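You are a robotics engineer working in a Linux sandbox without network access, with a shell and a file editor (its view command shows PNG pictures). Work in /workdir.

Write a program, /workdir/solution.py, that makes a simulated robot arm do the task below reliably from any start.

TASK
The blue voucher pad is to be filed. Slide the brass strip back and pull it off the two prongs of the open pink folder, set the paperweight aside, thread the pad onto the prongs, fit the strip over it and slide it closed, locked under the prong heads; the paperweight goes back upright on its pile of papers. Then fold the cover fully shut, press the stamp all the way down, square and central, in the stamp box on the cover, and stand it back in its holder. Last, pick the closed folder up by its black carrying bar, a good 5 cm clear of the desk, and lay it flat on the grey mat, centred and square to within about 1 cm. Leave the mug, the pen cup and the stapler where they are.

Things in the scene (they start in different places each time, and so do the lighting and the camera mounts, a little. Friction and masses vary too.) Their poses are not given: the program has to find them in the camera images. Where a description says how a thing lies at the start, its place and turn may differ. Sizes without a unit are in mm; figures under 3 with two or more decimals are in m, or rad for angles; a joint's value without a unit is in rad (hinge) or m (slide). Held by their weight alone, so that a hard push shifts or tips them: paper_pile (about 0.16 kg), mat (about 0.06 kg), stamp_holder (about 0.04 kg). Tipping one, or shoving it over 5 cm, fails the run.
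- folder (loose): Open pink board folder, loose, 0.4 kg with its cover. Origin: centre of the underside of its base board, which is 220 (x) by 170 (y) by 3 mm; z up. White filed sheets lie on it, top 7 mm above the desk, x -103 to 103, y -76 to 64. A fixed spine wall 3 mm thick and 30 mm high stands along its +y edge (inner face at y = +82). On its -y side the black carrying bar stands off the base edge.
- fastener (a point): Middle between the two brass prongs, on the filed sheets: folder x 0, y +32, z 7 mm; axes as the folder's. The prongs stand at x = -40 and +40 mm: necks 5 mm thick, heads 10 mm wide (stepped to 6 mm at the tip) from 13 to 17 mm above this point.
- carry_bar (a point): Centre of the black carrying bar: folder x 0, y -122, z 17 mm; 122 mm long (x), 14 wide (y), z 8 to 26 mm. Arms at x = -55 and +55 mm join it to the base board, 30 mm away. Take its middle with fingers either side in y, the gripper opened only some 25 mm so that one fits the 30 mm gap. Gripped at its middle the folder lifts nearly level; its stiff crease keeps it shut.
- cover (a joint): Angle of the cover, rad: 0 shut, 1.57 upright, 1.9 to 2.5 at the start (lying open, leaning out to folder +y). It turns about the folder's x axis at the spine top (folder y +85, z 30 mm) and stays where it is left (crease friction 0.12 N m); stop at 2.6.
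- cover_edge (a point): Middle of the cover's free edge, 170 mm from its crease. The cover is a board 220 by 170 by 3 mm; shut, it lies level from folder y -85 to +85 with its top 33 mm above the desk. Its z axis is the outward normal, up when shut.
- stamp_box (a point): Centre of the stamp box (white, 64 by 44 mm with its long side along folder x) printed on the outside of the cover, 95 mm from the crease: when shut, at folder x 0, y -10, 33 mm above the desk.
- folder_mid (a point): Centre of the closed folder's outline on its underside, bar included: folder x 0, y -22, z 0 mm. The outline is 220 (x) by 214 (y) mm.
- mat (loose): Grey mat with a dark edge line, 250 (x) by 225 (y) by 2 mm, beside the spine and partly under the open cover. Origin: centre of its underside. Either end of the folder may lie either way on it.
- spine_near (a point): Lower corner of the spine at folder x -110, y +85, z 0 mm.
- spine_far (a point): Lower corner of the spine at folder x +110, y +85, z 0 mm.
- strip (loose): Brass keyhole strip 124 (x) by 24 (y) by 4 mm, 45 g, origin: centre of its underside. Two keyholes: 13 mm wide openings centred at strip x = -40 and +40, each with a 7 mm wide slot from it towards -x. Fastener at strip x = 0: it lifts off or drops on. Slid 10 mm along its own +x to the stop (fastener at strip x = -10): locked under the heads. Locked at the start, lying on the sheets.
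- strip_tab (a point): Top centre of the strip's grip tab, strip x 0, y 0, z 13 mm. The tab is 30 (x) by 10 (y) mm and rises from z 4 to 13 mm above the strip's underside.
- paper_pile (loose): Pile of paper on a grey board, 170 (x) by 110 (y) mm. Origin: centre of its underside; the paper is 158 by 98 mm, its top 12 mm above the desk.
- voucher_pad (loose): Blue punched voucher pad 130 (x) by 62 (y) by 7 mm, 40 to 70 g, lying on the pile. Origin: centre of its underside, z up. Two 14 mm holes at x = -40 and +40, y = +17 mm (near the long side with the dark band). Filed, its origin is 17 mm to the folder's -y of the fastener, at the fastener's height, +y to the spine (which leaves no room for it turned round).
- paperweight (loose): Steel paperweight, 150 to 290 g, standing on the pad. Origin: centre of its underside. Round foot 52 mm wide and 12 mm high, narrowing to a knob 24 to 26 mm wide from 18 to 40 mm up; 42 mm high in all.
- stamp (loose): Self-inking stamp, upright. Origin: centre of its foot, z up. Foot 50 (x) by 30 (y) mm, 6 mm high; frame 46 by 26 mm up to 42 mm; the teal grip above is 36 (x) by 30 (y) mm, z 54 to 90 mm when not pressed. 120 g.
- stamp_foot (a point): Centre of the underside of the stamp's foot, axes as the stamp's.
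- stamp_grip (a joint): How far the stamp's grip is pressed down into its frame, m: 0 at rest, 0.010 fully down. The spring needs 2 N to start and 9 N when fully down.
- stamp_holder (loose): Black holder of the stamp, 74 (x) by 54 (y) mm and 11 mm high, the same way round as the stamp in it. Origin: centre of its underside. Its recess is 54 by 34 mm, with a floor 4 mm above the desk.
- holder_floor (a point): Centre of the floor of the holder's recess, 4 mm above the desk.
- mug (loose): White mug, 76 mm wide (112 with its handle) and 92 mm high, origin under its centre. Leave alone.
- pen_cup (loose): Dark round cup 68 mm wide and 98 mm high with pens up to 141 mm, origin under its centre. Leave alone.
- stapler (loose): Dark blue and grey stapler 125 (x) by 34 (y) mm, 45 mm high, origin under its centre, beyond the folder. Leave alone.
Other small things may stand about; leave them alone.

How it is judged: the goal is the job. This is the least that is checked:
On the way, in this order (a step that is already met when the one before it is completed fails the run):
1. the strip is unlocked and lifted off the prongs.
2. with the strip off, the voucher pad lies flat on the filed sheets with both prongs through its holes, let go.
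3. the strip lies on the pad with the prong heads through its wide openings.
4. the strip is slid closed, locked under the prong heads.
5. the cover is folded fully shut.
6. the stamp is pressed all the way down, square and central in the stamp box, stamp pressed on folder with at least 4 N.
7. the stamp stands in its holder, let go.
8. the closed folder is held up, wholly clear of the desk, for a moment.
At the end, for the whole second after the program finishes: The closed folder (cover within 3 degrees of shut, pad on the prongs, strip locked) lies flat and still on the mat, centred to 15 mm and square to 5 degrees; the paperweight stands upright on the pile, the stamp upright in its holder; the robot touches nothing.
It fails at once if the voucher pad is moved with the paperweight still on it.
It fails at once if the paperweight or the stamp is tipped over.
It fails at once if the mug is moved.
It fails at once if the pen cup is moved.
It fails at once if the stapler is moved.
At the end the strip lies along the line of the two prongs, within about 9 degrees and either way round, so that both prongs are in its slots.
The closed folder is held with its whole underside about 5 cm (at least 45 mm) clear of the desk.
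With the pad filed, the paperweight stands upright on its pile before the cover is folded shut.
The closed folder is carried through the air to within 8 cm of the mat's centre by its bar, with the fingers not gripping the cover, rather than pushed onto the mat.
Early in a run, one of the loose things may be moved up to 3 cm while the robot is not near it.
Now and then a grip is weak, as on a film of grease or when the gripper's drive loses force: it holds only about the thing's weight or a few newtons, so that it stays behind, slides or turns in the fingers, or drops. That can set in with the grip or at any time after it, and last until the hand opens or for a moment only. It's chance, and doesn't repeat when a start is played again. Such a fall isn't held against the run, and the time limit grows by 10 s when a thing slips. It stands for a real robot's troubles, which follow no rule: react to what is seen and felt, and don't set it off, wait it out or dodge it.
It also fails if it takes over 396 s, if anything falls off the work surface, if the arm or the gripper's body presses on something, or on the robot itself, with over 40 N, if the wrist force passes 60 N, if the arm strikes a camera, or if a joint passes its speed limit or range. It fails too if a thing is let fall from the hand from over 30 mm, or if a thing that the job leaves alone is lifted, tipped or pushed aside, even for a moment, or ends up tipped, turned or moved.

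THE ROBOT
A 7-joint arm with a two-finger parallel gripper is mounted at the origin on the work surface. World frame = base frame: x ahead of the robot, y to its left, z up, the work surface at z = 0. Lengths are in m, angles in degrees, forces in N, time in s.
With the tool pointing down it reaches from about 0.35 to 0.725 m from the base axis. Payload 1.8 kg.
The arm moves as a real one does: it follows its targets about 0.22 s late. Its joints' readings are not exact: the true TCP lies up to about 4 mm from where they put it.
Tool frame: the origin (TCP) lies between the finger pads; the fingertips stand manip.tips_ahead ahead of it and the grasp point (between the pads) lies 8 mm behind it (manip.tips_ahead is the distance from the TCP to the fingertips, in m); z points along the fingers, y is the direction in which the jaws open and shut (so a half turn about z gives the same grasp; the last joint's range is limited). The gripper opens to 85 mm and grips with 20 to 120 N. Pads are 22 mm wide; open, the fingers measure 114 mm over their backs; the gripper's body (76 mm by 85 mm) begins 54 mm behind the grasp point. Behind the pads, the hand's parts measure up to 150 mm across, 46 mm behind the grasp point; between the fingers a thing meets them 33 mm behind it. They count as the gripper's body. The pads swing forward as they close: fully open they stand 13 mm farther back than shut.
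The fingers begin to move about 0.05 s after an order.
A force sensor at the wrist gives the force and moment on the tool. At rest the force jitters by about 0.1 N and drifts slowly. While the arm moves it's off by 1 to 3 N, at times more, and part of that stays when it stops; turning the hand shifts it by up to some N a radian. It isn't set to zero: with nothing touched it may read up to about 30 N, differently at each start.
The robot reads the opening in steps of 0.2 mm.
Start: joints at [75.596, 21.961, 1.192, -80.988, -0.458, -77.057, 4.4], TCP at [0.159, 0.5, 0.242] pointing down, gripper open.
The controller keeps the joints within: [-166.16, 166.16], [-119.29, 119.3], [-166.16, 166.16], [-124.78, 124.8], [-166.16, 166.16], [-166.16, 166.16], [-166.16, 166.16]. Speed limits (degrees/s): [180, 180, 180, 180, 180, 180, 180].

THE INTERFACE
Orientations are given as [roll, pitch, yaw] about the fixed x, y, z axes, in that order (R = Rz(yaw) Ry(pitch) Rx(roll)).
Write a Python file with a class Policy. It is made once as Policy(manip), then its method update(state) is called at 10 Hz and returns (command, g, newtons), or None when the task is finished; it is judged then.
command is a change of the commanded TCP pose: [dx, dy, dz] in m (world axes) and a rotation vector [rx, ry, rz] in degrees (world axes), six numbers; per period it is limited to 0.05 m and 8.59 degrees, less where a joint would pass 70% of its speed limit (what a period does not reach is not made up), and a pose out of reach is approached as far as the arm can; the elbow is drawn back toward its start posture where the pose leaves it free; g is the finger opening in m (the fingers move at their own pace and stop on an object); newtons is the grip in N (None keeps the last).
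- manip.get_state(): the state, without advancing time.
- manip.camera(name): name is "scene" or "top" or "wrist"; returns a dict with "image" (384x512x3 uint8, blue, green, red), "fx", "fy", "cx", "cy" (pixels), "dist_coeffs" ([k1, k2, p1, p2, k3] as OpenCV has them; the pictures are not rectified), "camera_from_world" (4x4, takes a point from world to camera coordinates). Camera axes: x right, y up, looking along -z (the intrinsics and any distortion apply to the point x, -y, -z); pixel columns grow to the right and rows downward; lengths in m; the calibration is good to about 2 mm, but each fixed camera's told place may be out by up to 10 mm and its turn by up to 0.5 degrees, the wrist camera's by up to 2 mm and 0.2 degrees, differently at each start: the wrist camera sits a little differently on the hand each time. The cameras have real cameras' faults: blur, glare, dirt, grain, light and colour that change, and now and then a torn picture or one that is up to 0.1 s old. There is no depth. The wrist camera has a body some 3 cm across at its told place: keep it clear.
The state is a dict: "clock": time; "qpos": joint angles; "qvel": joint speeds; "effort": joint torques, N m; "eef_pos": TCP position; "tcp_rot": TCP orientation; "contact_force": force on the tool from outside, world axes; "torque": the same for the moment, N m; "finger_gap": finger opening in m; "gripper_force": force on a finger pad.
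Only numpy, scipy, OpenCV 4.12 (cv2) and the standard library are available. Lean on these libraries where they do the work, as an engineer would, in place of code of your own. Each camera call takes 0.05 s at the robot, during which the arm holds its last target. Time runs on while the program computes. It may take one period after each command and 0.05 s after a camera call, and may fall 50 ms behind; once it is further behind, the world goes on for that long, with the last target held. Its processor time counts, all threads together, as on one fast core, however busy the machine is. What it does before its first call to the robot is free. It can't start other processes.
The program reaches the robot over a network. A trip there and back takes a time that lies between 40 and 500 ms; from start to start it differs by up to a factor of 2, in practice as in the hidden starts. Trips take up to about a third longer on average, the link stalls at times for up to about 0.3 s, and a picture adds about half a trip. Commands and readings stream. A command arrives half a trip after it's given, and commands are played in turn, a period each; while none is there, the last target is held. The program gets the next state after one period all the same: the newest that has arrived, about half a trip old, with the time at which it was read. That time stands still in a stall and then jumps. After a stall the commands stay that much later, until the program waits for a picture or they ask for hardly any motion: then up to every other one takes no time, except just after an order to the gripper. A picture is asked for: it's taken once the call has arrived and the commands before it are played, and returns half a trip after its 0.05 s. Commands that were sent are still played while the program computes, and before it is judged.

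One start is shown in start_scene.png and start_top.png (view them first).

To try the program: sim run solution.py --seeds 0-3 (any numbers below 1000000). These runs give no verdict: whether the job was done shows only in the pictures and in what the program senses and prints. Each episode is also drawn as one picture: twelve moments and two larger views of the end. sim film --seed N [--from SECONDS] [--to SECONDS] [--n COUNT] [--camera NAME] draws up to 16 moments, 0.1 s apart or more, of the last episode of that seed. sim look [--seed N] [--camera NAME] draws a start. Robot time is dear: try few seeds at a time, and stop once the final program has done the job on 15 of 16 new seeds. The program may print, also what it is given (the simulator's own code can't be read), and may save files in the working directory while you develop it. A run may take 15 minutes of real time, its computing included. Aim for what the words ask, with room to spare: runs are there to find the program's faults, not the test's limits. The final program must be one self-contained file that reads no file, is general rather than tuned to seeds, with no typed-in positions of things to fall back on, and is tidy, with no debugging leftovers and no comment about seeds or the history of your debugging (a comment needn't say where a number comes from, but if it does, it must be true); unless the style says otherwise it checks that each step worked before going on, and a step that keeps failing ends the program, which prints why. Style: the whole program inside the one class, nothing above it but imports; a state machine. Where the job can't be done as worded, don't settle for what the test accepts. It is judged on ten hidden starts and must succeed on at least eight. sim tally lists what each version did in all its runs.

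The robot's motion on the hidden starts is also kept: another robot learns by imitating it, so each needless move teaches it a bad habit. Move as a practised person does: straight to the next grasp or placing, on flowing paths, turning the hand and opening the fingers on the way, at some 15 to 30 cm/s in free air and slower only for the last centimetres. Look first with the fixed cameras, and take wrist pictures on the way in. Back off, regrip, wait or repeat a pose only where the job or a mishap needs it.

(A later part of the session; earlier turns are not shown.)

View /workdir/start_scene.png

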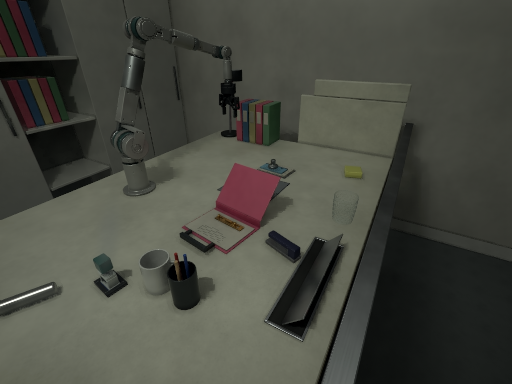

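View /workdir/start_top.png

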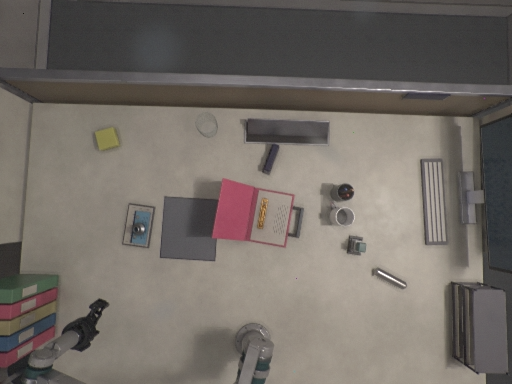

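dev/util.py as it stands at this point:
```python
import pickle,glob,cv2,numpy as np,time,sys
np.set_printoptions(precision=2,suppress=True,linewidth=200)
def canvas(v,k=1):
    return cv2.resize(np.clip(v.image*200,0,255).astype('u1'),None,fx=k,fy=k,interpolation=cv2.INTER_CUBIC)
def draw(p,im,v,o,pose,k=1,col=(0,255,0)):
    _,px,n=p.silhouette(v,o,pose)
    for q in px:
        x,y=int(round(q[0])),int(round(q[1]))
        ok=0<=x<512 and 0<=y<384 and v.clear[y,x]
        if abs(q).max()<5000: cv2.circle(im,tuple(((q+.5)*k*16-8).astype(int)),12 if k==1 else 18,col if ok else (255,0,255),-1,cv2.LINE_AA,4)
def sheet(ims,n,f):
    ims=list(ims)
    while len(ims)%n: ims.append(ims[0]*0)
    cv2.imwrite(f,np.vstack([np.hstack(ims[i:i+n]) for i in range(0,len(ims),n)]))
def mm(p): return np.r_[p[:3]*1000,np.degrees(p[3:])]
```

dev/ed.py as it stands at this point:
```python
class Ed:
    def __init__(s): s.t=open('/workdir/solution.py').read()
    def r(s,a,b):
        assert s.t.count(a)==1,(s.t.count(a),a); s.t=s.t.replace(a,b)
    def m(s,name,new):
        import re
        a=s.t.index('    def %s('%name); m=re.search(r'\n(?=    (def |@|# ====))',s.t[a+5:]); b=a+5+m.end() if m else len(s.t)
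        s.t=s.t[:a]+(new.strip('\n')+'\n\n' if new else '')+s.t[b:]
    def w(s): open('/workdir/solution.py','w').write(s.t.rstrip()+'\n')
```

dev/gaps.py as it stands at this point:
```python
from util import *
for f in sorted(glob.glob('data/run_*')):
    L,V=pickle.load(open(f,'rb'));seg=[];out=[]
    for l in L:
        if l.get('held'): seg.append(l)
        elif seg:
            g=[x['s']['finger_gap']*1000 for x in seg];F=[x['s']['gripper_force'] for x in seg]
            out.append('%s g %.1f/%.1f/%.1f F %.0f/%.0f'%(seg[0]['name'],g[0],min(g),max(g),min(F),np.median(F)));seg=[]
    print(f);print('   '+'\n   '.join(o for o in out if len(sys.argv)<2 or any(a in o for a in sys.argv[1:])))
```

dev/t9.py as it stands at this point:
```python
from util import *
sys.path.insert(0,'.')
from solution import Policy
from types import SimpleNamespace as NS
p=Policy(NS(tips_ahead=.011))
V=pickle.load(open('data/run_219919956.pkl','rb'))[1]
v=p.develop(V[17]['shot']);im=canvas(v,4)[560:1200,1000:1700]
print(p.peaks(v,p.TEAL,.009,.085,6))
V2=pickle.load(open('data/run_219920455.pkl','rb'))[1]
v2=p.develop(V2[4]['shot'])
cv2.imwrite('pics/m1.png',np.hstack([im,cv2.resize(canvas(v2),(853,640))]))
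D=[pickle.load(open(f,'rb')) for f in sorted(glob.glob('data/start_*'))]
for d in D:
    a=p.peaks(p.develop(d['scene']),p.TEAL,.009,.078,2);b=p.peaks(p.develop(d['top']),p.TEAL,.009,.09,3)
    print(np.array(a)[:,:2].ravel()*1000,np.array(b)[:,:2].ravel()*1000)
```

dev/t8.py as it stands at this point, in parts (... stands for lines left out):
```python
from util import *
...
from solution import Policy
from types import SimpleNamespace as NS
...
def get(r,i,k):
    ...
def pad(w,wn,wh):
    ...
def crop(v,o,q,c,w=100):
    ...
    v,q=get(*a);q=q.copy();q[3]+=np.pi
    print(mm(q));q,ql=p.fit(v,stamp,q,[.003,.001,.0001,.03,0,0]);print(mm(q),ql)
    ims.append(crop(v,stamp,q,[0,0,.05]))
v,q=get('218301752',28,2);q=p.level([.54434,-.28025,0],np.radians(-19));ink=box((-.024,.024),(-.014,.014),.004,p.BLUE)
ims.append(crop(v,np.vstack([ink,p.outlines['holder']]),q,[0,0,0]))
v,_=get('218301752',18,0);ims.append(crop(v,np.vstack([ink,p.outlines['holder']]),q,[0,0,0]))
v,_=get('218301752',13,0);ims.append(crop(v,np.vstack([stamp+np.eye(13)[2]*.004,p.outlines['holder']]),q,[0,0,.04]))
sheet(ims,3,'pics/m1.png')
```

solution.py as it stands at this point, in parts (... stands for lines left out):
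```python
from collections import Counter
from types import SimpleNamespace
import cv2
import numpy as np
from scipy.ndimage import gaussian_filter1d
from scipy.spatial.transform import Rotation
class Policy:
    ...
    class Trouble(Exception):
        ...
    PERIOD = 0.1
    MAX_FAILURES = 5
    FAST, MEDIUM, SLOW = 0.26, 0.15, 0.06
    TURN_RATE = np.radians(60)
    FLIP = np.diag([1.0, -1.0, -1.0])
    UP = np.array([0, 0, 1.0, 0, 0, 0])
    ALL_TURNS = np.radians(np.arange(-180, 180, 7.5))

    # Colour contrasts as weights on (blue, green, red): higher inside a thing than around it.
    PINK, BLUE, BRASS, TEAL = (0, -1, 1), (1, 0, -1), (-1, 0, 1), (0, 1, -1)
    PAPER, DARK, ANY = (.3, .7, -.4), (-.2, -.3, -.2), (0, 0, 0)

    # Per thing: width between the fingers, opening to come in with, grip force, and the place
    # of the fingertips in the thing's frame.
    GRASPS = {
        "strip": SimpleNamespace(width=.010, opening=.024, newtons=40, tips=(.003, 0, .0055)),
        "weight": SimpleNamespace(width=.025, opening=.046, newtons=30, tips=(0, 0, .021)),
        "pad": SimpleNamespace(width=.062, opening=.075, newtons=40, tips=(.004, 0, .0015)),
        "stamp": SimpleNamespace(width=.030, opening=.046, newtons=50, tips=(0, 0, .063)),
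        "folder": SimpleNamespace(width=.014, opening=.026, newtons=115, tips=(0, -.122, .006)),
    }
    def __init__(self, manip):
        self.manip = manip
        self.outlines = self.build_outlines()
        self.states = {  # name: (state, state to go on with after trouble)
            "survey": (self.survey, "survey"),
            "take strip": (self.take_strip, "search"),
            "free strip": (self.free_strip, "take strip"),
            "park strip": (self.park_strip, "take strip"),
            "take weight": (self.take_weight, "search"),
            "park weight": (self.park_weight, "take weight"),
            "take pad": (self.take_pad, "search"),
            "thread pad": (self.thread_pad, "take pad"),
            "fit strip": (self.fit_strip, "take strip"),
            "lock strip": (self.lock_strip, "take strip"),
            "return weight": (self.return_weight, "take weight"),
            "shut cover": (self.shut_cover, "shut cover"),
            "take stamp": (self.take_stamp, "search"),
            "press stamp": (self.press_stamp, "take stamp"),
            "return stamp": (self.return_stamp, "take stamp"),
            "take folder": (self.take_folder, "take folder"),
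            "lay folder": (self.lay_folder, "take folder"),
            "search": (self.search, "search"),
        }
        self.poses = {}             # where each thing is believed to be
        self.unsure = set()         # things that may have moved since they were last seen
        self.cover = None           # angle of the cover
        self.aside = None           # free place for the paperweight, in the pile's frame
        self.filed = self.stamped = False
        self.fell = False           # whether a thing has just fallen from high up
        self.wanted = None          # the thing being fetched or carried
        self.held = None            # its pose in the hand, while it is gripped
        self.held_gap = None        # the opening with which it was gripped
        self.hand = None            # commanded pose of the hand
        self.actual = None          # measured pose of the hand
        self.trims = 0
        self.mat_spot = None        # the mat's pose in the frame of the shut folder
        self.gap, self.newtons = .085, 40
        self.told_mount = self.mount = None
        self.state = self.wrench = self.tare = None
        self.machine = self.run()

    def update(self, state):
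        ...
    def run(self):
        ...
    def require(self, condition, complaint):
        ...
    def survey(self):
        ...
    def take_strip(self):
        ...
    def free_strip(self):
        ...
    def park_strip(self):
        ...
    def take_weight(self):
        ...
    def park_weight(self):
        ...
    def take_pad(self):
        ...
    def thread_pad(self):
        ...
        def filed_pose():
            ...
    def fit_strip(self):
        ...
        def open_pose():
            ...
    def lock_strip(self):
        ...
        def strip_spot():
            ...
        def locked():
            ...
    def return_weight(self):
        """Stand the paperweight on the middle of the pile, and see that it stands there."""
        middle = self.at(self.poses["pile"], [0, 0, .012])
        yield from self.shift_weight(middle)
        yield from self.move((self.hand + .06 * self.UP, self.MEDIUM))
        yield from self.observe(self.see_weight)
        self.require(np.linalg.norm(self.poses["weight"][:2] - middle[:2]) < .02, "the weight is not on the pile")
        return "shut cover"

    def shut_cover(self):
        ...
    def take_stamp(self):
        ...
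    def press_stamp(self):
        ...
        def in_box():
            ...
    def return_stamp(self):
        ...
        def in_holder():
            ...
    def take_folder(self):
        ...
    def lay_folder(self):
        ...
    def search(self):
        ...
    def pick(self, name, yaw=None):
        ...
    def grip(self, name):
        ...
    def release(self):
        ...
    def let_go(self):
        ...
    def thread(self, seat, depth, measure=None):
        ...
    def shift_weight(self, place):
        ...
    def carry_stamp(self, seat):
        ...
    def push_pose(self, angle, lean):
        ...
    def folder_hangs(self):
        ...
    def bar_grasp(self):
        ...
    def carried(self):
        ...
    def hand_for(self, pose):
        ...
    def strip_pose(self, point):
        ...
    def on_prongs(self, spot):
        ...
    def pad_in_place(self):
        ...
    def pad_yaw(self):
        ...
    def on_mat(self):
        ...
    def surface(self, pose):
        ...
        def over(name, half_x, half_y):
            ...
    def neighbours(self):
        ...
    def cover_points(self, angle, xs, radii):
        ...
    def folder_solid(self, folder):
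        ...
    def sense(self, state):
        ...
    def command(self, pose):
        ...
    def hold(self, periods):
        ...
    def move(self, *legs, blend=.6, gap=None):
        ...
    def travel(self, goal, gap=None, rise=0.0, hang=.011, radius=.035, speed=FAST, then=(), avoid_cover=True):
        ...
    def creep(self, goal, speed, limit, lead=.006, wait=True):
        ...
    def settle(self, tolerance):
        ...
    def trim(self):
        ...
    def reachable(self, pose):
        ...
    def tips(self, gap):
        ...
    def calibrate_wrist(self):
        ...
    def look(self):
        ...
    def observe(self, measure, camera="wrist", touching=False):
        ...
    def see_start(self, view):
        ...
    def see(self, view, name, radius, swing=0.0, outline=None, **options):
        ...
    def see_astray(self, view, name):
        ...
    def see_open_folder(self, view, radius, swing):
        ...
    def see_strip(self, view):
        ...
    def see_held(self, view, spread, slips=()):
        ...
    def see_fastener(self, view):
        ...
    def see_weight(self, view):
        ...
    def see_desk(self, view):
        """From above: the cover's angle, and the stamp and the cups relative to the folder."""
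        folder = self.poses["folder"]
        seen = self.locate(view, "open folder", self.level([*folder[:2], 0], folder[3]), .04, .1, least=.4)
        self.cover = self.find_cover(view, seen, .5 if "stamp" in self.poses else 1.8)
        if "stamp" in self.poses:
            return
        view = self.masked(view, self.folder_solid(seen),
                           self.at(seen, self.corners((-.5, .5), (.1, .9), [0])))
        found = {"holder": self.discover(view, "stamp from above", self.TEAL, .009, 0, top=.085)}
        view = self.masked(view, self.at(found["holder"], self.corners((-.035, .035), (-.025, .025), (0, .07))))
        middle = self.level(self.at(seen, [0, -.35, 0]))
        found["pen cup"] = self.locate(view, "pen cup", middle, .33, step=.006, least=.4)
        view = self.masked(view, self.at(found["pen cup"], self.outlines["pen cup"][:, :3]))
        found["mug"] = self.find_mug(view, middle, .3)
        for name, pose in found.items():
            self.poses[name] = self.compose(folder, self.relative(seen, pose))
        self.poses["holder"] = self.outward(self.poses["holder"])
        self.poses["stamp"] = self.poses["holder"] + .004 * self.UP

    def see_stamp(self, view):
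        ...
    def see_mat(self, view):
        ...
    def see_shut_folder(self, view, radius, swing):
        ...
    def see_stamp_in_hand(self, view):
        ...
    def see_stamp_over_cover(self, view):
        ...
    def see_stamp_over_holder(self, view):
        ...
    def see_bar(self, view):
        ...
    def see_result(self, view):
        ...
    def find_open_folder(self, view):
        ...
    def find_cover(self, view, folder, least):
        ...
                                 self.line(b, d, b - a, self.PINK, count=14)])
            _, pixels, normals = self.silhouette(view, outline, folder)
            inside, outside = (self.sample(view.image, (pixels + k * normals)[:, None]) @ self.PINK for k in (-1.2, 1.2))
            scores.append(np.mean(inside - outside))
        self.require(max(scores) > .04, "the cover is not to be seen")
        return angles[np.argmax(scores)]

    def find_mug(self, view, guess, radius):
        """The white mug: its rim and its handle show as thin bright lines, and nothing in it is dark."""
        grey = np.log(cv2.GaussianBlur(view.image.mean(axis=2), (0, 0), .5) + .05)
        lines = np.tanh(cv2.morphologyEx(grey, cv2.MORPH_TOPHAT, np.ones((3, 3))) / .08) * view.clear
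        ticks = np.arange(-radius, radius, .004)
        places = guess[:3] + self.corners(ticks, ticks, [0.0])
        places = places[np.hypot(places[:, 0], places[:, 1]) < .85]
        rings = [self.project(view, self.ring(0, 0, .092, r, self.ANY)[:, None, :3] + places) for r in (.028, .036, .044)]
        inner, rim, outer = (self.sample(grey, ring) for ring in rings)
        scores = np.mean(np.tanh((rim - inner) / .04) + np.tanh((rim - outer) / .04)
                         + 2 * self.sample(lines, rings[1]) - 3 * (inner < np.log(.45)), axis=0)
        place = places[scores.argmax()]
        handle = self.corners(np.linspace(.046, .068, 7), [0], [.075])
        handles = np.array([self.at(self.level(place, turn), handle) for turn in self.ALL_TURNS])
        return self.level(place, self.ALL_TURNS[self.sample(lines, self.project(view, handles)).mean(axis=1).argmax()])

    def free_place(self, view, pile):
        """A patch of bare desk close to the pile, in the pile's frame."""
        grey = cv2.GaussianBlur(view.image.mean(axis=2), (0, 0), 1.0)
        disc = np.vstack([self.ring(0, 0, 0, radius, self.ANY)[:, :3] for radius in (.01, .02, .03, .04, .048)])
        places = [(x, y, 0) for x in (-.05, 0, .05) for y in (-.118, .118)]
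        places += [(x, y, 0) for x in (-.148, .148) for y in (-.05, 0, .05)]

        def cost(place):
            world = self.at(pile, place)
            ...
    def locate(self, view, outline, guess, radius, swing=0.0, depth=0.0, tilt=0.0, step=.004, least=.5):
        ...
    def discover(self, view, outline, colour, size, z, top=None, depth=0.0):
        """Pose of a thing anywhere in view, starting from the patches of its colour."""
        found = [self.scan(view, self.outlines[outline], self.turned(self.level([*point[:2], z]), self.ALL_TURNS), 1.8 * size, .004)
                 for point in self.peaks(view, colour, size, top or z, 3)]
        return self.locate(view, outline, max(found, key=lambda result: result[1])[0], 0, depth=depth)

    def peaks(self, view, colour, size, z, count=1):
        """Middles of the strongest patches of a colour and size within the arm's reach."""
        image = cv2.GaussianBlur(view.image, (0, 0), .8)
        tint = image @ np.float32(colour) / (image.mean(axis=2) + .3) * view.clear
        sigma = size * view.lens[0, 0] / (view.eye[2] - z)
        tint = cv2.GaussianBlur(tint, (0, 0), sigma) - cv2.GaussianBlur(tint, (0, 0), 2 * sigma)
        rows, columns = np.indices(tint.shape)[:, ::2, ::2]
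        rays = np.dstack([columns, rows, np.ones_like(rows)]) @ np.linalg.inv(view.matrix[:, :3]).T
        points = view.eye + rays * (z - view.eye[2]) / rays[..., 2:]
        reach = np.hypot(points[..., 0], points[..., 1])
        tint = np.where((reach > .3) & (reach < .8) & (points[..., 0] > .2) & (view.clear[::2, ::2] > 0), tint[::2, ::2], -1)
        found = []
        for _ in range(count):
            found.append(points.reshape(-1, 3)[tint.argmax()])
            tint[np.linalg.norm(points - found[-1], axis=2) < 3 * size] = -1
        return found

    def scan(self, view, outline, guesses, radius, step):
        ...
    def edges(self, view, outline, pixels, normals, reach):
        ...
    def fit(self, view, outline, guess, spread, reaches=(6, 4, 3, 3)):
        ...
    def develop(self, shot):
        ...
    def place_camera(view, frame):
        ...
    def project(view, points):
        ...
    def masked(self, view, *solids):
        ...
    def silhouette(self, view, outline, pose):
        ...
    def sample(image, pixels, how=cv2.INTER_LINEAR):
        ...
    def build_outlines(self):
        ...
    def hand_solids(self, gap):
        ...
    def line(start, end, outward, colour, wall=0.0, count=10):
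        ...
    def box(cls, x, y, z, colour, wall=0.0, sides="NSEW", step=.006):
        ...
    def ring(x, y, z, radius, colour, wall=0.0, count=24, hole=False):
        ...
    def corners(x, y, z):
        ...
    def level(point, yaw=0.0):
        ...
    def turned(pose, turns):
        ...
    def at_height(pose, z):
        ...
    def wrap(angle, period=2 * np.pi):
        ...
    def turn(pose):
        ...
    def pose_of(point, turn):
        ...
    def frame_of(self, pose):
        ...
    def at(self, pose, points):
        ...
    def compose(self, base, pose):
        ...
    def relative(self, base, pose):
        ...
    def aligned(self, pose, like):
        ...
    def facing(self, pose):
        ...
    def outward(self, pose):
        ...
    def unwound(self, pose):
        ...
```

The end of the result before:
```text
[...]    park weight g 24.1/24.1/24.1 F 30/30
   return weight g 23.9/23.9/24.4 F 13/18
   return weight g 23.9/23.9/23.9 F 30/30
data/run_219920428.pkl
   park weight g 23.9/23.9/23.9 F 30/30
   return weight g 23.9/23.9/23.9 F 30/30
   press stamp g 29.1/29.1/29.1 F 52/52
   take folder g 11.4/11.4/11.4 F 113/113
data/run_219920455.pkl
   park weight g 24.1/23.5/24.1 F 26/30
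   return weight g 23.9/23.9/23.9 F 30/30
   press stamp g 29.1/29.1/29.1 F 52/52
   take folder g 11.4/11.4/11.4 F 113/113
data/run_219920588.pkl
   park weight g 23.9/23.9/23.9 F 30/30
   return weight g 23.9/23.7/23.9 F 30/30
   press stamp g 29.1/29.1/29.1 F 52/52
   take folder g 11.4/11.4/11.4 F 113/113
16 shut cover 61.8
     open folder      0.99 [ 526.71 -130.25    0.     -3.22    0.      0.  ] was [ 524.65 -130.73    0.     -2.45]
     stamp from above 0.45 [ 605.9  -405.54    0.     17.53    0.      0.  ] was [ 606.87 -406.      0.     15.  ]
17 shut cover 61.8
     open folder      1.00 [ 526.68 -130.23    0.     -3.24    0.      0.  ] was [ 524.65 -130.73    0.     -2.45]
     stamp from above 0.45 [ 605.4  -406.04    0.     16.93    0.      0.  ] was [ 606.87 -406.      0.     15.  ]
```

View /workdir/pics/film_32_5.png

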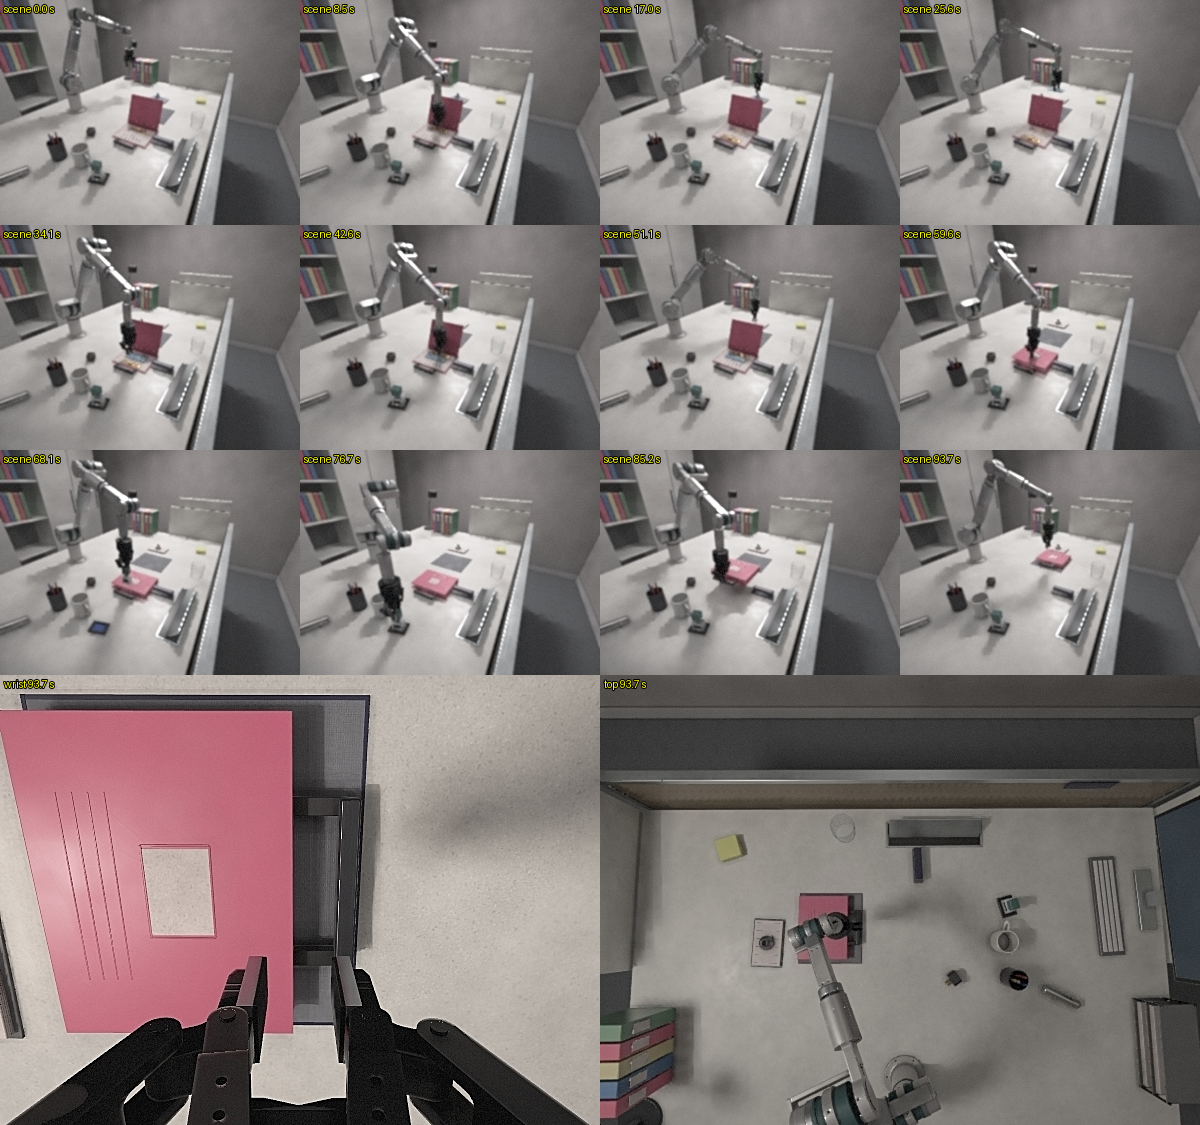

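```bash
cd /workdir && cat > dev/t8.py <<'E'
from util import *
sys.path.insert(0,'.')
from solution import Policy
from types import SimpleNamespace as NS
p=Policy(NS(tips_ahead=.011))
shots=[]
for f in sorted(glob.glob('data/run_*')):
    L,V=pickle.load(open(f,'rb'))
    shots+=[r['shot'] for r in V if r['name']=='shut cover' and r['shot']['camera_from_world'][2,3]<-.9][:1]
shots+=[pickle.load(open(f,'rb'))['top2'] for f in sorted(glob.glob('data/start_*'))]
pickle.dump(shots,open('data/tops.pkl','wb'))
ims=[]
for i,s in enumerate(shots):
    v=p.develop(s);im=canvas(v,2)[300:580,560:840];cv2.putText(im,str(i),(5,18),0,.6,(255,0,0),2);ims.append(im)
sheet(ims,6,'pics/m1.png')
E
python3 dev/t8.py
```

View /workdir/pics/m1.png

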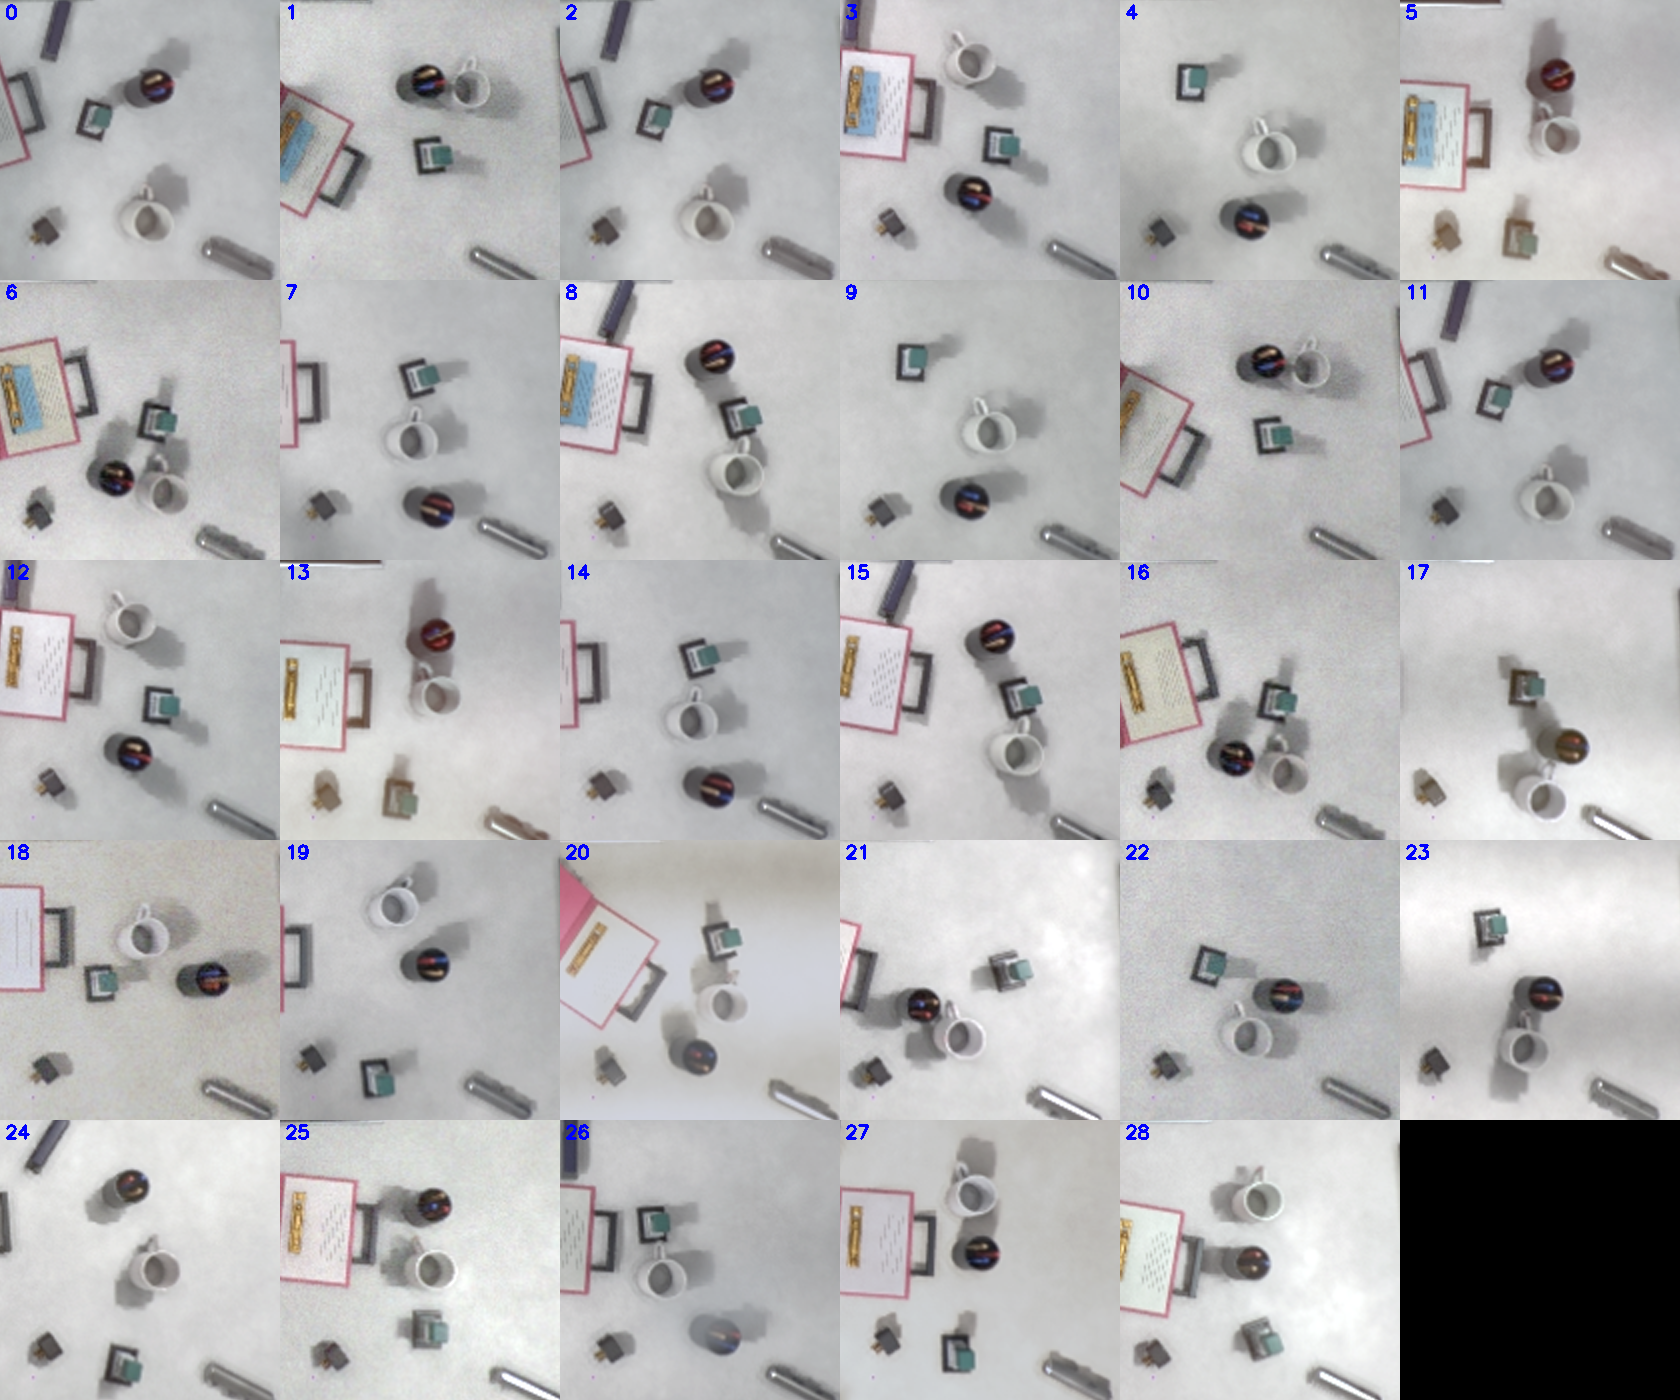

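```bash
cd /workdir && cat > dev/t9.py <<'E'
from util import *
sys.path.insert(0,'.')
from solution import Policy
from types import SimpleNamespace as NS
p=Policy(NS(tips_ahead=.011))
shots=pickle.load(open('data/tops.pkl','rb'))
for i,s in enumerate(shots):
    v=p.develop(s)
    f=p.find_open_folder(v);p.cover=p.find_cover(v,f,1.8)
    v=p.masked(v,p.folder_solid(f),p.at(f,p.corners((-.5,.5),(.1,.9),[0])))
    out=''
    for c in [(0,1,-1),(-.3,1,-.7),(-.45,1,-.55)]:
        pts=p.peaks(v,c,.009,.085,3)
        o=p.outlines['stamp from above'].copy();o[o[:,11]==-1,9:12]=c
        r=[p.scan(v,o,p.turned(p.level([*q[:2],0]),p.ALL_TURNS),.016,.004) for q in pts]
        k=np.argmax([x[1] for x in r]);q=p.fit(v,o,r[k][0],[.01,.01,0,.1,0,0],(3,2,2))
        out+=' | %s %s q%.2f'%(np.array([x[1] for x in r]),(q[0][:2]*1000).round(),q[1])
    print(i,out)
E
python3 dev/t9.py
```

```text
0  | [0.4  0.09 0.16] [ 541. -266.] q0.93 | [0.37 0.08 0.15] [ 541. -266.] q0.93 | [0.36 0.07 0.15] [ 541. -265.] q0.93
1  | [0.38 0.16 0.24] [ 492. -406.] q0.85 | [0.35 0.15 0.17] [ 492. -406.] q0.79 | [0.34 0.15 0.12] [ 492. -406.] q0.79
2  | [0.4  0.08 0.16] [ 541. -266.] q0.93 | [0.37 0.07 0.16] [ 541. -265.] q0.93 | [0.36 0.07 0.15] [ 541. -265.] q0.93
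3  | [0.39 0.13 0.2 ] [ 489. -395.] q0.91 | [0.36 0.12 0.05] [ 489. -395.] q0.91 | [0.34 0.12 0.05] [ 489. -395.] q0.80
4  | [0.42 0.21 0.11] [ 629. -239.] q0.91 | [0.39 0.1  0.13] [ 628. -239.] q0.91 | [0.37 0.09 0.08] [ 628. -239.] q0.91
5  | [0.11 0.2  0.11] [ 606. -405.] q0.44 | [0.11 0.1  0.3 ] [ 320. -309.] q0.89 | [0.1  0.3  0.18] [ 320. -309.] q0.87
6  | [0.38 0.17 0.12] [ 514. -412.] q0.91 | [0.16 0.35 0.12] [ 515. -411.] q0.91 | [0.16 0.33 0.11] [ 515. -411.] q0.89
7  | [0.37 0.24 0.11] [ 577. -373.] q0.79 | [0.34 0.11 0.15] [ 577. -373.] q0.79 | [0.32 0.11 0.18] [ 577. -373.] q0.79
8  | [0.39 0.12 0.1 ] [ 528. -424.] q0.94 | [0.11 0.36 0.09] [ 528. -424.] q0.91 | [0.1  0.34 0.09] [ 528. -424.] q0.84
9  | [0.41 0.22 0.11] [ 629. -239.] q0.93 | [0.38 0.1  0.09] [ 629. -239.] q0.93 | [0.36 0.1  0.09] [ 629. -239.] q0.93
10  | [0.39 0.16 0.25] [ 492. -407.] q0.89 | [0.36 0.15 0.06] [ 492. -407.] q0.83 | [0.35 0.14 0.06] [ 492. -407.] q0.83
11  | [0.4  0.08 0.16] [ 541. -266.] q0.93 | [0.37 0.07 0.15] [ 541. -265.] q0.93 | [0.36 0.07 0.15] [ 541. -265.] q0.93
12  | [0.39 0.13 0.2 ] [ 489. -395.] q0.91 | [0.36 0.12 0.17] [ 489. -395.] q0.88 | [0.34 0.12 0.17] [ 489. -395.] q0.80
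13  | [0.11 0.11 0.2 ] [ 606. -405.] q0.44 | [0.1  0.3  0.18] [ 320. -309.] q0.89 | [0.1  0.3  0.18] [ 320. -309.] q0.88
14  | [0.36 0.23 0.11] [ 577. -373.] q0.79 | [0.33 0.11 0.08] [ 577. -373.] q0.79 | [0.32 0.11 0.18] [ 577. -373.] q0.79
15  | [0.39 0.11 0.1 ] [ 528. -424.] q0.93 | [0.1  0.36 0.09] [ 528. -424.] q0.90 | [0.1  0.34 0.09] [ 529. -424.] q0.79
16  | [0.18 0.37 0.13] [ 514. -412.] q0.90 | [0.12 0.34 0.1 ] [ 514. -411.] q0.90 | [0.12 0.32 0.1 ] [ 514. -411.] q0.90
17  | [0.35 0.09 0.12] [ 539. -364.] q0.89 | [0.33 0.1  0.14] [ 540. -364.] q0.91 | [0.31 0.06 0.14] [ 540. -363.] q0.91
18  | [0.37 0.22 0.11] [ 508. -287.] q0.90 | [0.34 0.16 0.1 ] [ 507. -287.] q0.90 | [0.32 0.14 0.1 ] [ 507. -287.] q0.84
19  | [0.4  0.26 0.21] [ 293. -300.] q0.91 | [0.37 0.14 0.08] [ 293. -299.] q0.91 | [0.35 0.12 0.08] [ 293. -299.] q0.91
20  | [0.37 0.12 0.08] [ 578. -400.] q0.93 | [0.12 0.35 0.1 ] [ 578. -400.] q0.93 | [0.11 0.33 0.09] [ 578. -400.] q0.93
21  | [0.12 0.37 0.15] [ 529. -431.] q0.98 | [0.11 0.34 0.15] [ 529. -431.] q1.00 | [0.1  0.32 0.15] [ 529. -428.] q0.95
22  | [0.4  0.25 0.12] [ 535. -260.] q0.93 | [0.37 0.22 0.16] [ 535. -259.] q0.91 | [0.35 0.16 0.19] [ 535. -259.] q0.91
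23  | [0.45 0.22 0.17] [ 598. -273.] q0.91 | [0.42 0.16 0.14] [ 598. -273.] q0.91 | [0.4  0.16 0.12] [ 598. -273.] q0.91
24  | [0.39 0.27 0.09] [ 296. -316.] q0.93 | [0.36 0.08 0.17] [ 296. -315.] q0.91 | [0.34 0.17 0.08] [ 296. -315.] q0.90
25  | [0.11 0.33 0.06] [ 371. -366.] q0.89 | [0.1  0.31 0.23] [ 371. -365.] q0.85 | [0.09 0.29 0.12] [ 371. -364.] q0.80
26  | [0.4  0.18 0.07] [ 566. -248.] q0.93 | [0.38 0.08 0.08] [ 565. -248.] q0.93 | [0.36 0.07 0.17] [ 565. -248.] q0.93
27  | [0.44 0.12 0.18] [ 312. -305.] q0.91 | [0.41 0.11 0.08] [ 312. -305.] q0.91 | [0.1  0.38 0.07] [ 312. -304.] q0.91
28  | [0.35 0.07 0.18] [ 368. -372.] q0.91 | [0.32 0.07 0.11] [ 368. -371.] q0.91 | [0.31 0.07 0.11] [ 368. -371.] q0.90
```

```bash
cd /workdir && cat > dev/e20.py <<'E'
from ed import *
e=Ed()
e.r("(-1, 0, 1), (0, 1, -1)","(-1, 0, 1), (-.25, 1, -.75)")
e.r("""        tint = image @ np.float32(colour) / (image.mean(axis=2) + .3) * view.clear
""","""        tint = np.maximum(image @ np.float32(colour) / (image.mean(axis=2) + .3), -.03) * view.clear
""")
e.r("top or z, 3)]","top or z, 5)]")
e.w()
E
python3 dev/e20.py; cat > dev/t9.py <<'E'
from util import *
sys.path.insert(0,'.')
from solution import Policy
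from types import SimpleNamespace as NS
p=Policy(NS(tips_ahead=.011))
shots=pickle.load(open('data/tops.pkl','rb'))
src=open('solution.py').read()
import inspect,textwrap
code=textwrap.dedent(inspect.getsource(Policy.find_mug)).replace("    place = places[scores.argmax()]\n","    place = places[scores.argmax()]\n    far=np.linalg.norm(places-place,axis=1)>.04;print('   mug %.2f %.2f'%(scores.max(),scores[far].max()),place[:2],places[far][scores[far].argmax()][:2],end='')\n")
exec(code);Policy.find_mug=find_mug
ims=[]
for i,s in enumerate(shots):
    v=p.develop(s);im=canvas(v,2)
    f=p.find_open_folder(v);p.cover=p.find_cover(v,f,1.8);p.poses={'folder':f}
    w=p.masked(v,p.folder_solid(f),p.at(f,p.corners((-.5,.5),(.1,.9),[0])))
    t=time.process_time();p.see_desk(v);t=time.process_time()-t
    print(' ',i,'%.2f'%t,[int(np.linalg.norm(q[:2]-p.poses['holder'][:2])<.03) for q in p.peaks(w,p.TEAL,.009,.085,5)],[mm(p.relative(f,p.poses[n]))[:2].round() for n in ('mug','pen cup','holder')])
    draw(p,im,v,p.outlines['stamp from above'],p.poses['holder'],2)
    draw(p,im,v,np.vstack([p.ring(0,0,.092,.036,p.ANY),p.box((.042,.07),(-.005,.005),.075,p.ANY)]),p.poses['mug'],2,(0,0,255));draw(p,im,v,p.outlines['pen cup'],p.poses['pen cup'],2,(255,0,0))
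    im=im[300:580,560:840];cv2.putText(im,str(i),(5,18),0,.6,(255,0,0),2);ims.append(im)
sheet(ims,6,'pics/m1.png')
E
python3 dev/t9.py
```

```text
   mug 1.76 0.88 [ 0.34 -0.35] [ 0.4  -0.39]  0 0.60 [1, 0, 0, 0, 0] [array([-283., -249.]), array([ -41., -340.]), array([ -69., -227.])]
   mug 2.53 0.96 [ 0.62 -0.46] [ 0.47 -0.71]  1 0.54 [1, 0, 0, 0, 0] [array([ 262., -239.]), array([ 232., -160.]), array([ 119., -250.])]
   mug 0.82 0.81 [ 0.4  -0.38] [ 0.45 -0.64]  2 0.54 [1, 0, 0, 0, 0] [array([-247., -296.]), array([ -48., -337.]), array([ -74., -224.])]
   mug 2.15 0.93 [ 0.65 -0.33] [ 0.53 -0.66]  3 0.51 [1, 0, 0, 0, 0] [array([  95., -186.]), array([-156., -201.]), array([ -59., -265.])]
   mug 2.24 0.83 [ 0.49 -0.37] [ 0.55 -0.39]  4 0.59 [1, 0, 0, 0, 0] [array([  61., -450.]), array([ -69., -421.]), array([ 180., -293.])]
   mug 1.59 0.96 [ 0.52 -0.38] [ 0.3 -0.5]  5 0.58 [0, 1, 0, 0, 0] [array([  10., -245.]), array([ 125., -231.]), array([-191., -191.])]
   mug 1.54 0.95 [ 0.38 -0.41] [ 0.42 -0.37]  6 0.55 [1, 0, 0, 0, 0] [array([-238., -206.]), array([-183., -114.]), array([-102., -235.])]
   mug 2.02 1.05 [ 0.45 -0.34] [ 0.46 -0.69]  7 0.60 [1, 0, 0, 0, 0] [array([-104., -294.]), array([-228., -324.]), array([  21., -328.])]
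   mug 2.33 0.98 [ 0.42 -0.4 ] [ 0.26 -0.48]  8 0.52 [1, 0, 0, 0, 0] [array([-108., -301.]), array([  98., -226.]), array([   1., -306.])]
   mug 2.08 0.80 [ 0.48 -0.37] [ 0.55 -0.39]  9 0.65 [1, 0, 0, 0, 0] [array([  60., -446.]), array([ -68., -418.]), array([ 181., -291.])]
   mug 2.64 0.97 [ 0.62 -0.46] [ 0.5  -0.65]  10 0.50 [1, 0, 0, 0, 0] [array([ 262., -239.]), array([ 232., -159.]), array([ 119., -250.])]
   mug 0.88 0.88 [ 0.35 -0.34] [ 0.52 -0.63]  11 0.41 [1, 0, 0, 0, 0] [array([-280., -239.]), array([ -48., -338.]), array([ -75., -224.])]
   mug 2.09 0.95 [ 0.65 -0.32] [ 0.53 -0.66]  12 0.58 [1, 0, 0, 0, 0] [array([  95., -182.]), array([-156., -201.]), array([ -59., -265.])]
   mug 1.56 0.95 [ 0.52 -0.38] [ 0.31 -0.5 ]  13 0.55 [0, 1, 0, 0, 0] [array([  10., -245.]), array([ 125., -231.]), array([-191., -190.])]
   mug 2.02 1.07 [ 0.45 -0.34] [ 0.46 -0.69]  14 0.64 [1, 0, 0, 0, 0] [array([-100., -293.]), array([-223., -323.]), array([  26., -328.])]
   mug 2.39 0.96 [ 0.42 -0.4 ] [ 0.26 -0.48]  15 0.62 [1, 0, 0, 0, 0] [array([-108., -301.]), array([  98., -227.]), array([   1., -306.])]
   mug 1.43 0.98 [ 0.37 -0.41] [ 0.44 -0.44]  16 0.55 [1, 0, 0, 0, 0] [array([-236., -195.]), array([-177., -109.]), array([-102., -233.])]
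   mug 1.54 1.06 [ 0.33 -0.38] [ 0.75 -0.06]  17 0.74 [1, 0, 0, 0, 0] [array([-225., -400.]), array([-123., -447.]), array([ -11., -387.])]
   mug 2.63 1.06 [ 0.59 -0.37] [ 0.65 -0.4 ]  18 0.62 [1, 0, 0, 0, 0] [array([  -7., -270.]), array([ -84., -387.]), array([ -92., -194.])]
   mug 2.69 0.94 [ 0.63 -0.32] [ 0.46 -0.65]  19 0.61 [1, 0, 0, 0, 0] [array([  97., -295.]), array([ -14., -358.]), array([-242., -269.])]
   mug 1.44 0.84 [ 0.45 -0.39] [ 0.31 -0.5 ]  20 0.65 [1, 0, 0, 0, 0] [array([  63., -244.]), array([ -50., -247.]), array([ 176., -182.])]
   mug 2.69 1.03 [ 0.4  -0.32] [ 0.26 -0.47]  21 0.59 [0, 1, 0, 0, 0] [array([ -55., -315.]), array([ -19., -221.]), array([  97., -390.])]
   mug 1.09 1.02 [ 0.75 -0.03] [ 0.44 -0.27]  22 0.53 [1, 0, 0, 0, 0] [array([ 109., -193.]), array([-287., -407.]), array([-180., -315.])]
   mug 2.16 1.36 [ 0.36 -0.33] [ 0.82 -0.23]  23 0.70 [1, 0, 0, 0, 0] [array([-222., -350.]), array([-122., -393.]), array([  18., -327.])]
   mug 1.86 1.21 [ 0.48 -0.37] [ 0.82 -0.23]  24 0.68 [1, 0, 0, 0, 0] [array([-116., -402.]), array([  45., -358.]), array([-300., -333.])]
   mug 2.06 1.10 [ 0.49 -0.37] [ 0.45 -0.71]  25 0.63 [0, 1, 0, 0, 0] [array([ -59., -232.]), array([  61., -214.]), array([-176., -242.])]
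   mug 2.47 0.99 [ 0.46 -0.25] [ 0.45 -0.68]  26 0.61 [1, 0, 0, 0, 0] [array([ -64., -213.]), array([-161., -324.]), array([  43., -201.])]
   mug 2.69 0.91 [ 0.62 -0.32] [ 0.46 -0.71]  27 0.63 [1, 0, 0, 0, 0] [array([  97., -186.]), array([ -11., -198.]), array([-211., -180.])]
   mug 2.36 1.11 [ 0.64 -0.36] [ 0.47 -0.68]  28 0.60 [1, 0, 0, 0, 0] [array([ 147., -215.]), array([  27., -206.]), array([-115., -269.])]
```

```bash
cd /workdir && cat > dev/t10.py <<'E'
from util import *
sys.path.insert(0,'.')
from solution import Policy
from types import SimpleNamespace as NS
p=Policy(NS(tips_ahead=.011))
shots=pickle.load(open('data/tops.pkl','rb'))
M={0:(.34,-.35),2:(.345,-.345),11:(.35,-.34),22:(.41,-.31),16:(.37,-.41),20:(.45,-.39),17:(.33,-.38),5:(.52,-.38),1:(.62,-.46),21:(.4,-.32)}
ims=[]
for i,m in M.items():
    v=p.develop(shots[i]);q=p.project(v,np.array([*m,.092])).astype(int)
    ims.append(cv2.resize(np.clip((v.image[q[1]-26:q[1]+26,q[0]-26:q[0]+26]-.4)*320,0,255).astype('u1'),None,fx=6,fy=6,interpolation=cv2.INTER_CUBIC))
sheet(ims,5,'pics/m1.png')
E
python3 dev/t10.py
```

View /workdir/pics/m1.png

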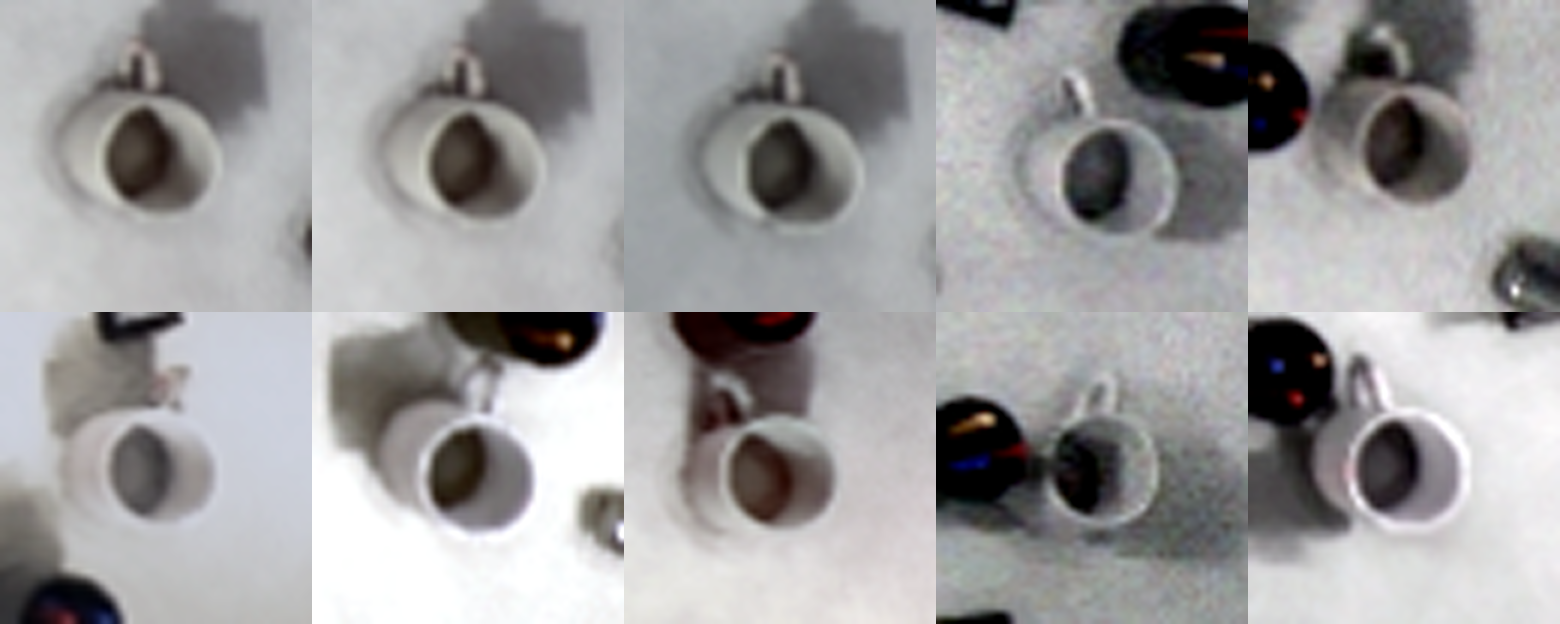

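```bash
cd /workdir && cat > dev/e21.py <<'E'
from ed import *
e=Ed()
e.m("find_mug",'''
    def find_mug(self, view, guess, radius):
        """The white mug: its rim and handle show as thin bright lines, its bottom as a shade within its wall."""
        def on_ring(image, z, size):
            return self.sample(image, self.project(view, self.ring(0, 0, z, size, self.ANY)[:, None, :3] + places))

        grey = np.log(cv2.GaussianBlur(view.image.mean(axis=2), (0, 0), .5) + .05)
        lines = np.tanh(cv2.morphologyEx(grey, cv2.MORPH_TOPHAT, np.ones((3, 3))) / .08) * view.clear
        ticks = np.arange(-radius, radius, .003)
        places = guess[:3] + self.corners(ticks, ticks, [0.0])
        places = places[np.hypot(places[:, 0], places[:, 1]) < .8]
        inner, rim, outer = (on_ring(grey, .092, size) for size in (.028, .036, .044))
        bottom, wall = on_ring(grey, .055, .012), on_ring(grey, .055, .035)
        scores = np.mean(np.tanh((rim - inner) / .04) + np.tanh((rim - outer) / .04) + 2 * on_ring(lines, .092, .036)
                         + np.tanh((wall - bottom) / .15) - 3 * (bottom < np.log(.3)), axis=0)
        place = places[scores.argmax()]
        handle = self.corners(np.linspace(.046, .068, 7), [0], [.075])
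        handles = self.project(view, np.array([self.at(self.level(place, turn), handle) for turn in self.ALL_TURNS]))
        return self.level(place, self.ALL_TURNS[self.sample(lines, handles).mean(axis=1).argmax()])
''')
e.r("self.find_mug(view, middle, .3)","self.find_mug(view, middle, .27)")
e.w()
E
python3 dev/e21.py; sed -i 's/^exec(code)/exec(code)/' dev/t9.py; python3 dev/t9.py | cut -c1-90
```

```text
   mug 1.82 1.56 [ 0.74 -0.2 ] [ 0.62 -0.12]  0 0.87 [1, 0, 0, 0, 0] [array([ 138., -214.]
   mug 1.57 1.43 [ 0.49 -0.25] [ 0.43 -0.23]  1 0.81 [1, 0, 0, 0, 0] [array([  44., -112.]
   mug 1.87 1.55 [ 0.74 -0.2 ] [ 0.62 -0.13]  2 0.56 [1, 0, 0, 0, 0] [array([ 134., -211.]
   mug 3.14 1.55 [ 0.65 -0.33] [ 0.51 -0.24]  3 0.67 [1, 0, 0, 0, 0] [array([  95., -183.]
   mug 3.19 1.42 [ 0.48 -0.37] [ 0.43 -0.03]  4 0.85 [1, 0, 0, 0, 0] [array([  59., -450.]
   mug 2.52 1.48 [ 0.52 -0.37] [ 0.58 -0.39]  5 0.74 [0, 1, 0, 0, 0] [array([   9., -244.]
   mug 2.48 1.75 [ 0.38 -0.41] [ 0.63 -0.25]  6 0.65 [1, 0, 0, 0, 0] [array([-238., -204.]
   mug 2.91 1.50 [ 0.45 -0.34] [ 0.5  -0.16]  7 0.85 [1, 0, 0, 0, 0] [array([-105., -293.]
   mug 3.50 1.58 [ 0.42 -0.4 ] [ 0.54 -0.23]  8 0.79 [1, 0, 0, 0, 0] [array([-107., -302.]
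   mug 3.15 1.53 [ 0.49 -0.37] [ 0.52 -0.05]  9 0.93 [1, 0, 0, 0, 0] [array([  61., -447.]
   mug 1.59 1.51 [ 0.45 -0.23] [ 0.48 -0.41]  10 0.91 [1, 0, 0, 0, 0] [array([   2., -117.
   mug 1.90 1.47 [ 0.74 -0.2 ] [ 0.55 -0.26]  11 0.75 [1, 0, 0, 0, 0] [array([ 133., -214.
   mug 3.14 1.53 [ 0.65 -0.33] [ 0.51 -0.24]  12 0.75 [1, 0, 0, 0, 0] [array([  95., -183.
   mug 2.53 1.46 [ 0.52 -0.37] [ 0.59 -0.38]  13 0.85 [0, 1, 0, 0, 0] [array([   9., -244.
   mug 2.93 1.47 [ 0.45 -0.34] [ 0.5  -0.16]  14 0.74 [1, 0, 0, 0, 0] [array([ -99., -292.
   mug 3.51 1.51 [ 0.42 -0.4 ] [ 0.54 -0.23]  15 0.66 [1, 0, 0, 0, 0] [array([-107., -301.
   mug 2.49 1.62 [ 0.38 -0.41] [ 0.44 -0.44]  16 0.65 [1, 0, 0, 0, 0] [array([-235., -196.
   mug 2.51 1.81 [ 0.32 -0.38] [ 0.75 -0.06]  17 1.01 [1, 0, 0, 0, 0] [array([-226., -401.
   mug 3.65 1.64 [ 0.59 -0.37] [ 0.6  -0.21]  18 0.67 [1, 0, 0, 0, 0] [array([  -6., -269.
   mug 3.61 1.50 [ 0.63 -0.32] [ 0.67 -0.38]  19 0.91 [1, 0, 0, 0, 0] [array([  97., -294.
   mug 2.38 1.36 [ 0.45 -0.39] [ 0.43 -0.21]  20 0.97 [1, 0, 0, 0, 0] [array([  63., -245.
   mug 3.77 1.59 [ 0.4  -0.32] [ 0.44 -0.26]  21 0.94 [0, 1, 0, 0, 0] [array([ -56., -315.
   mug 2.15 1.85 [ 0.75 -0.03] [ 0.67 -0.05]  22 0.81 [1, 0, 0, 0, 0] [array([ 109., -192.
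   mug 3.09 1.47 [ 0.36 -0.33] [ 0.55 -0.07]  23 0.78 [1, 0, 0, 0, 0] [array([-224., -351.
   mug 2.77 1.64 [ 0.49 -0.37] [ 0.75 -0.18]  24 0.85 [1, 0, 0, 0, 0] [array([-115., -402.
   mug 3.21 1.65 [ 0.49 -0.37] [ 0.53 -0.31]  25 0.75 [0, 1, 0, 0, 0] [array([ -60., -231.
   mug 3.45 1.59 [ 0.46 -0.26] [ 0.33 -0.17]  26 0.81 [1, 0, 0, 0, 0] [array([ -65., -215.
   mug 3.53 1.44 [ 0.62 -0.32] [ 0.48 -0.24]  27 0.83 [1, 0, 0, 0, 0] [array([  95., -184.
   mug 3.38 1.58 [ 0.64 -0.36] [ 0.65 -0.29]  28 0.83 [1, 0, 0, 0, 0] [array([ 147., -212.
```

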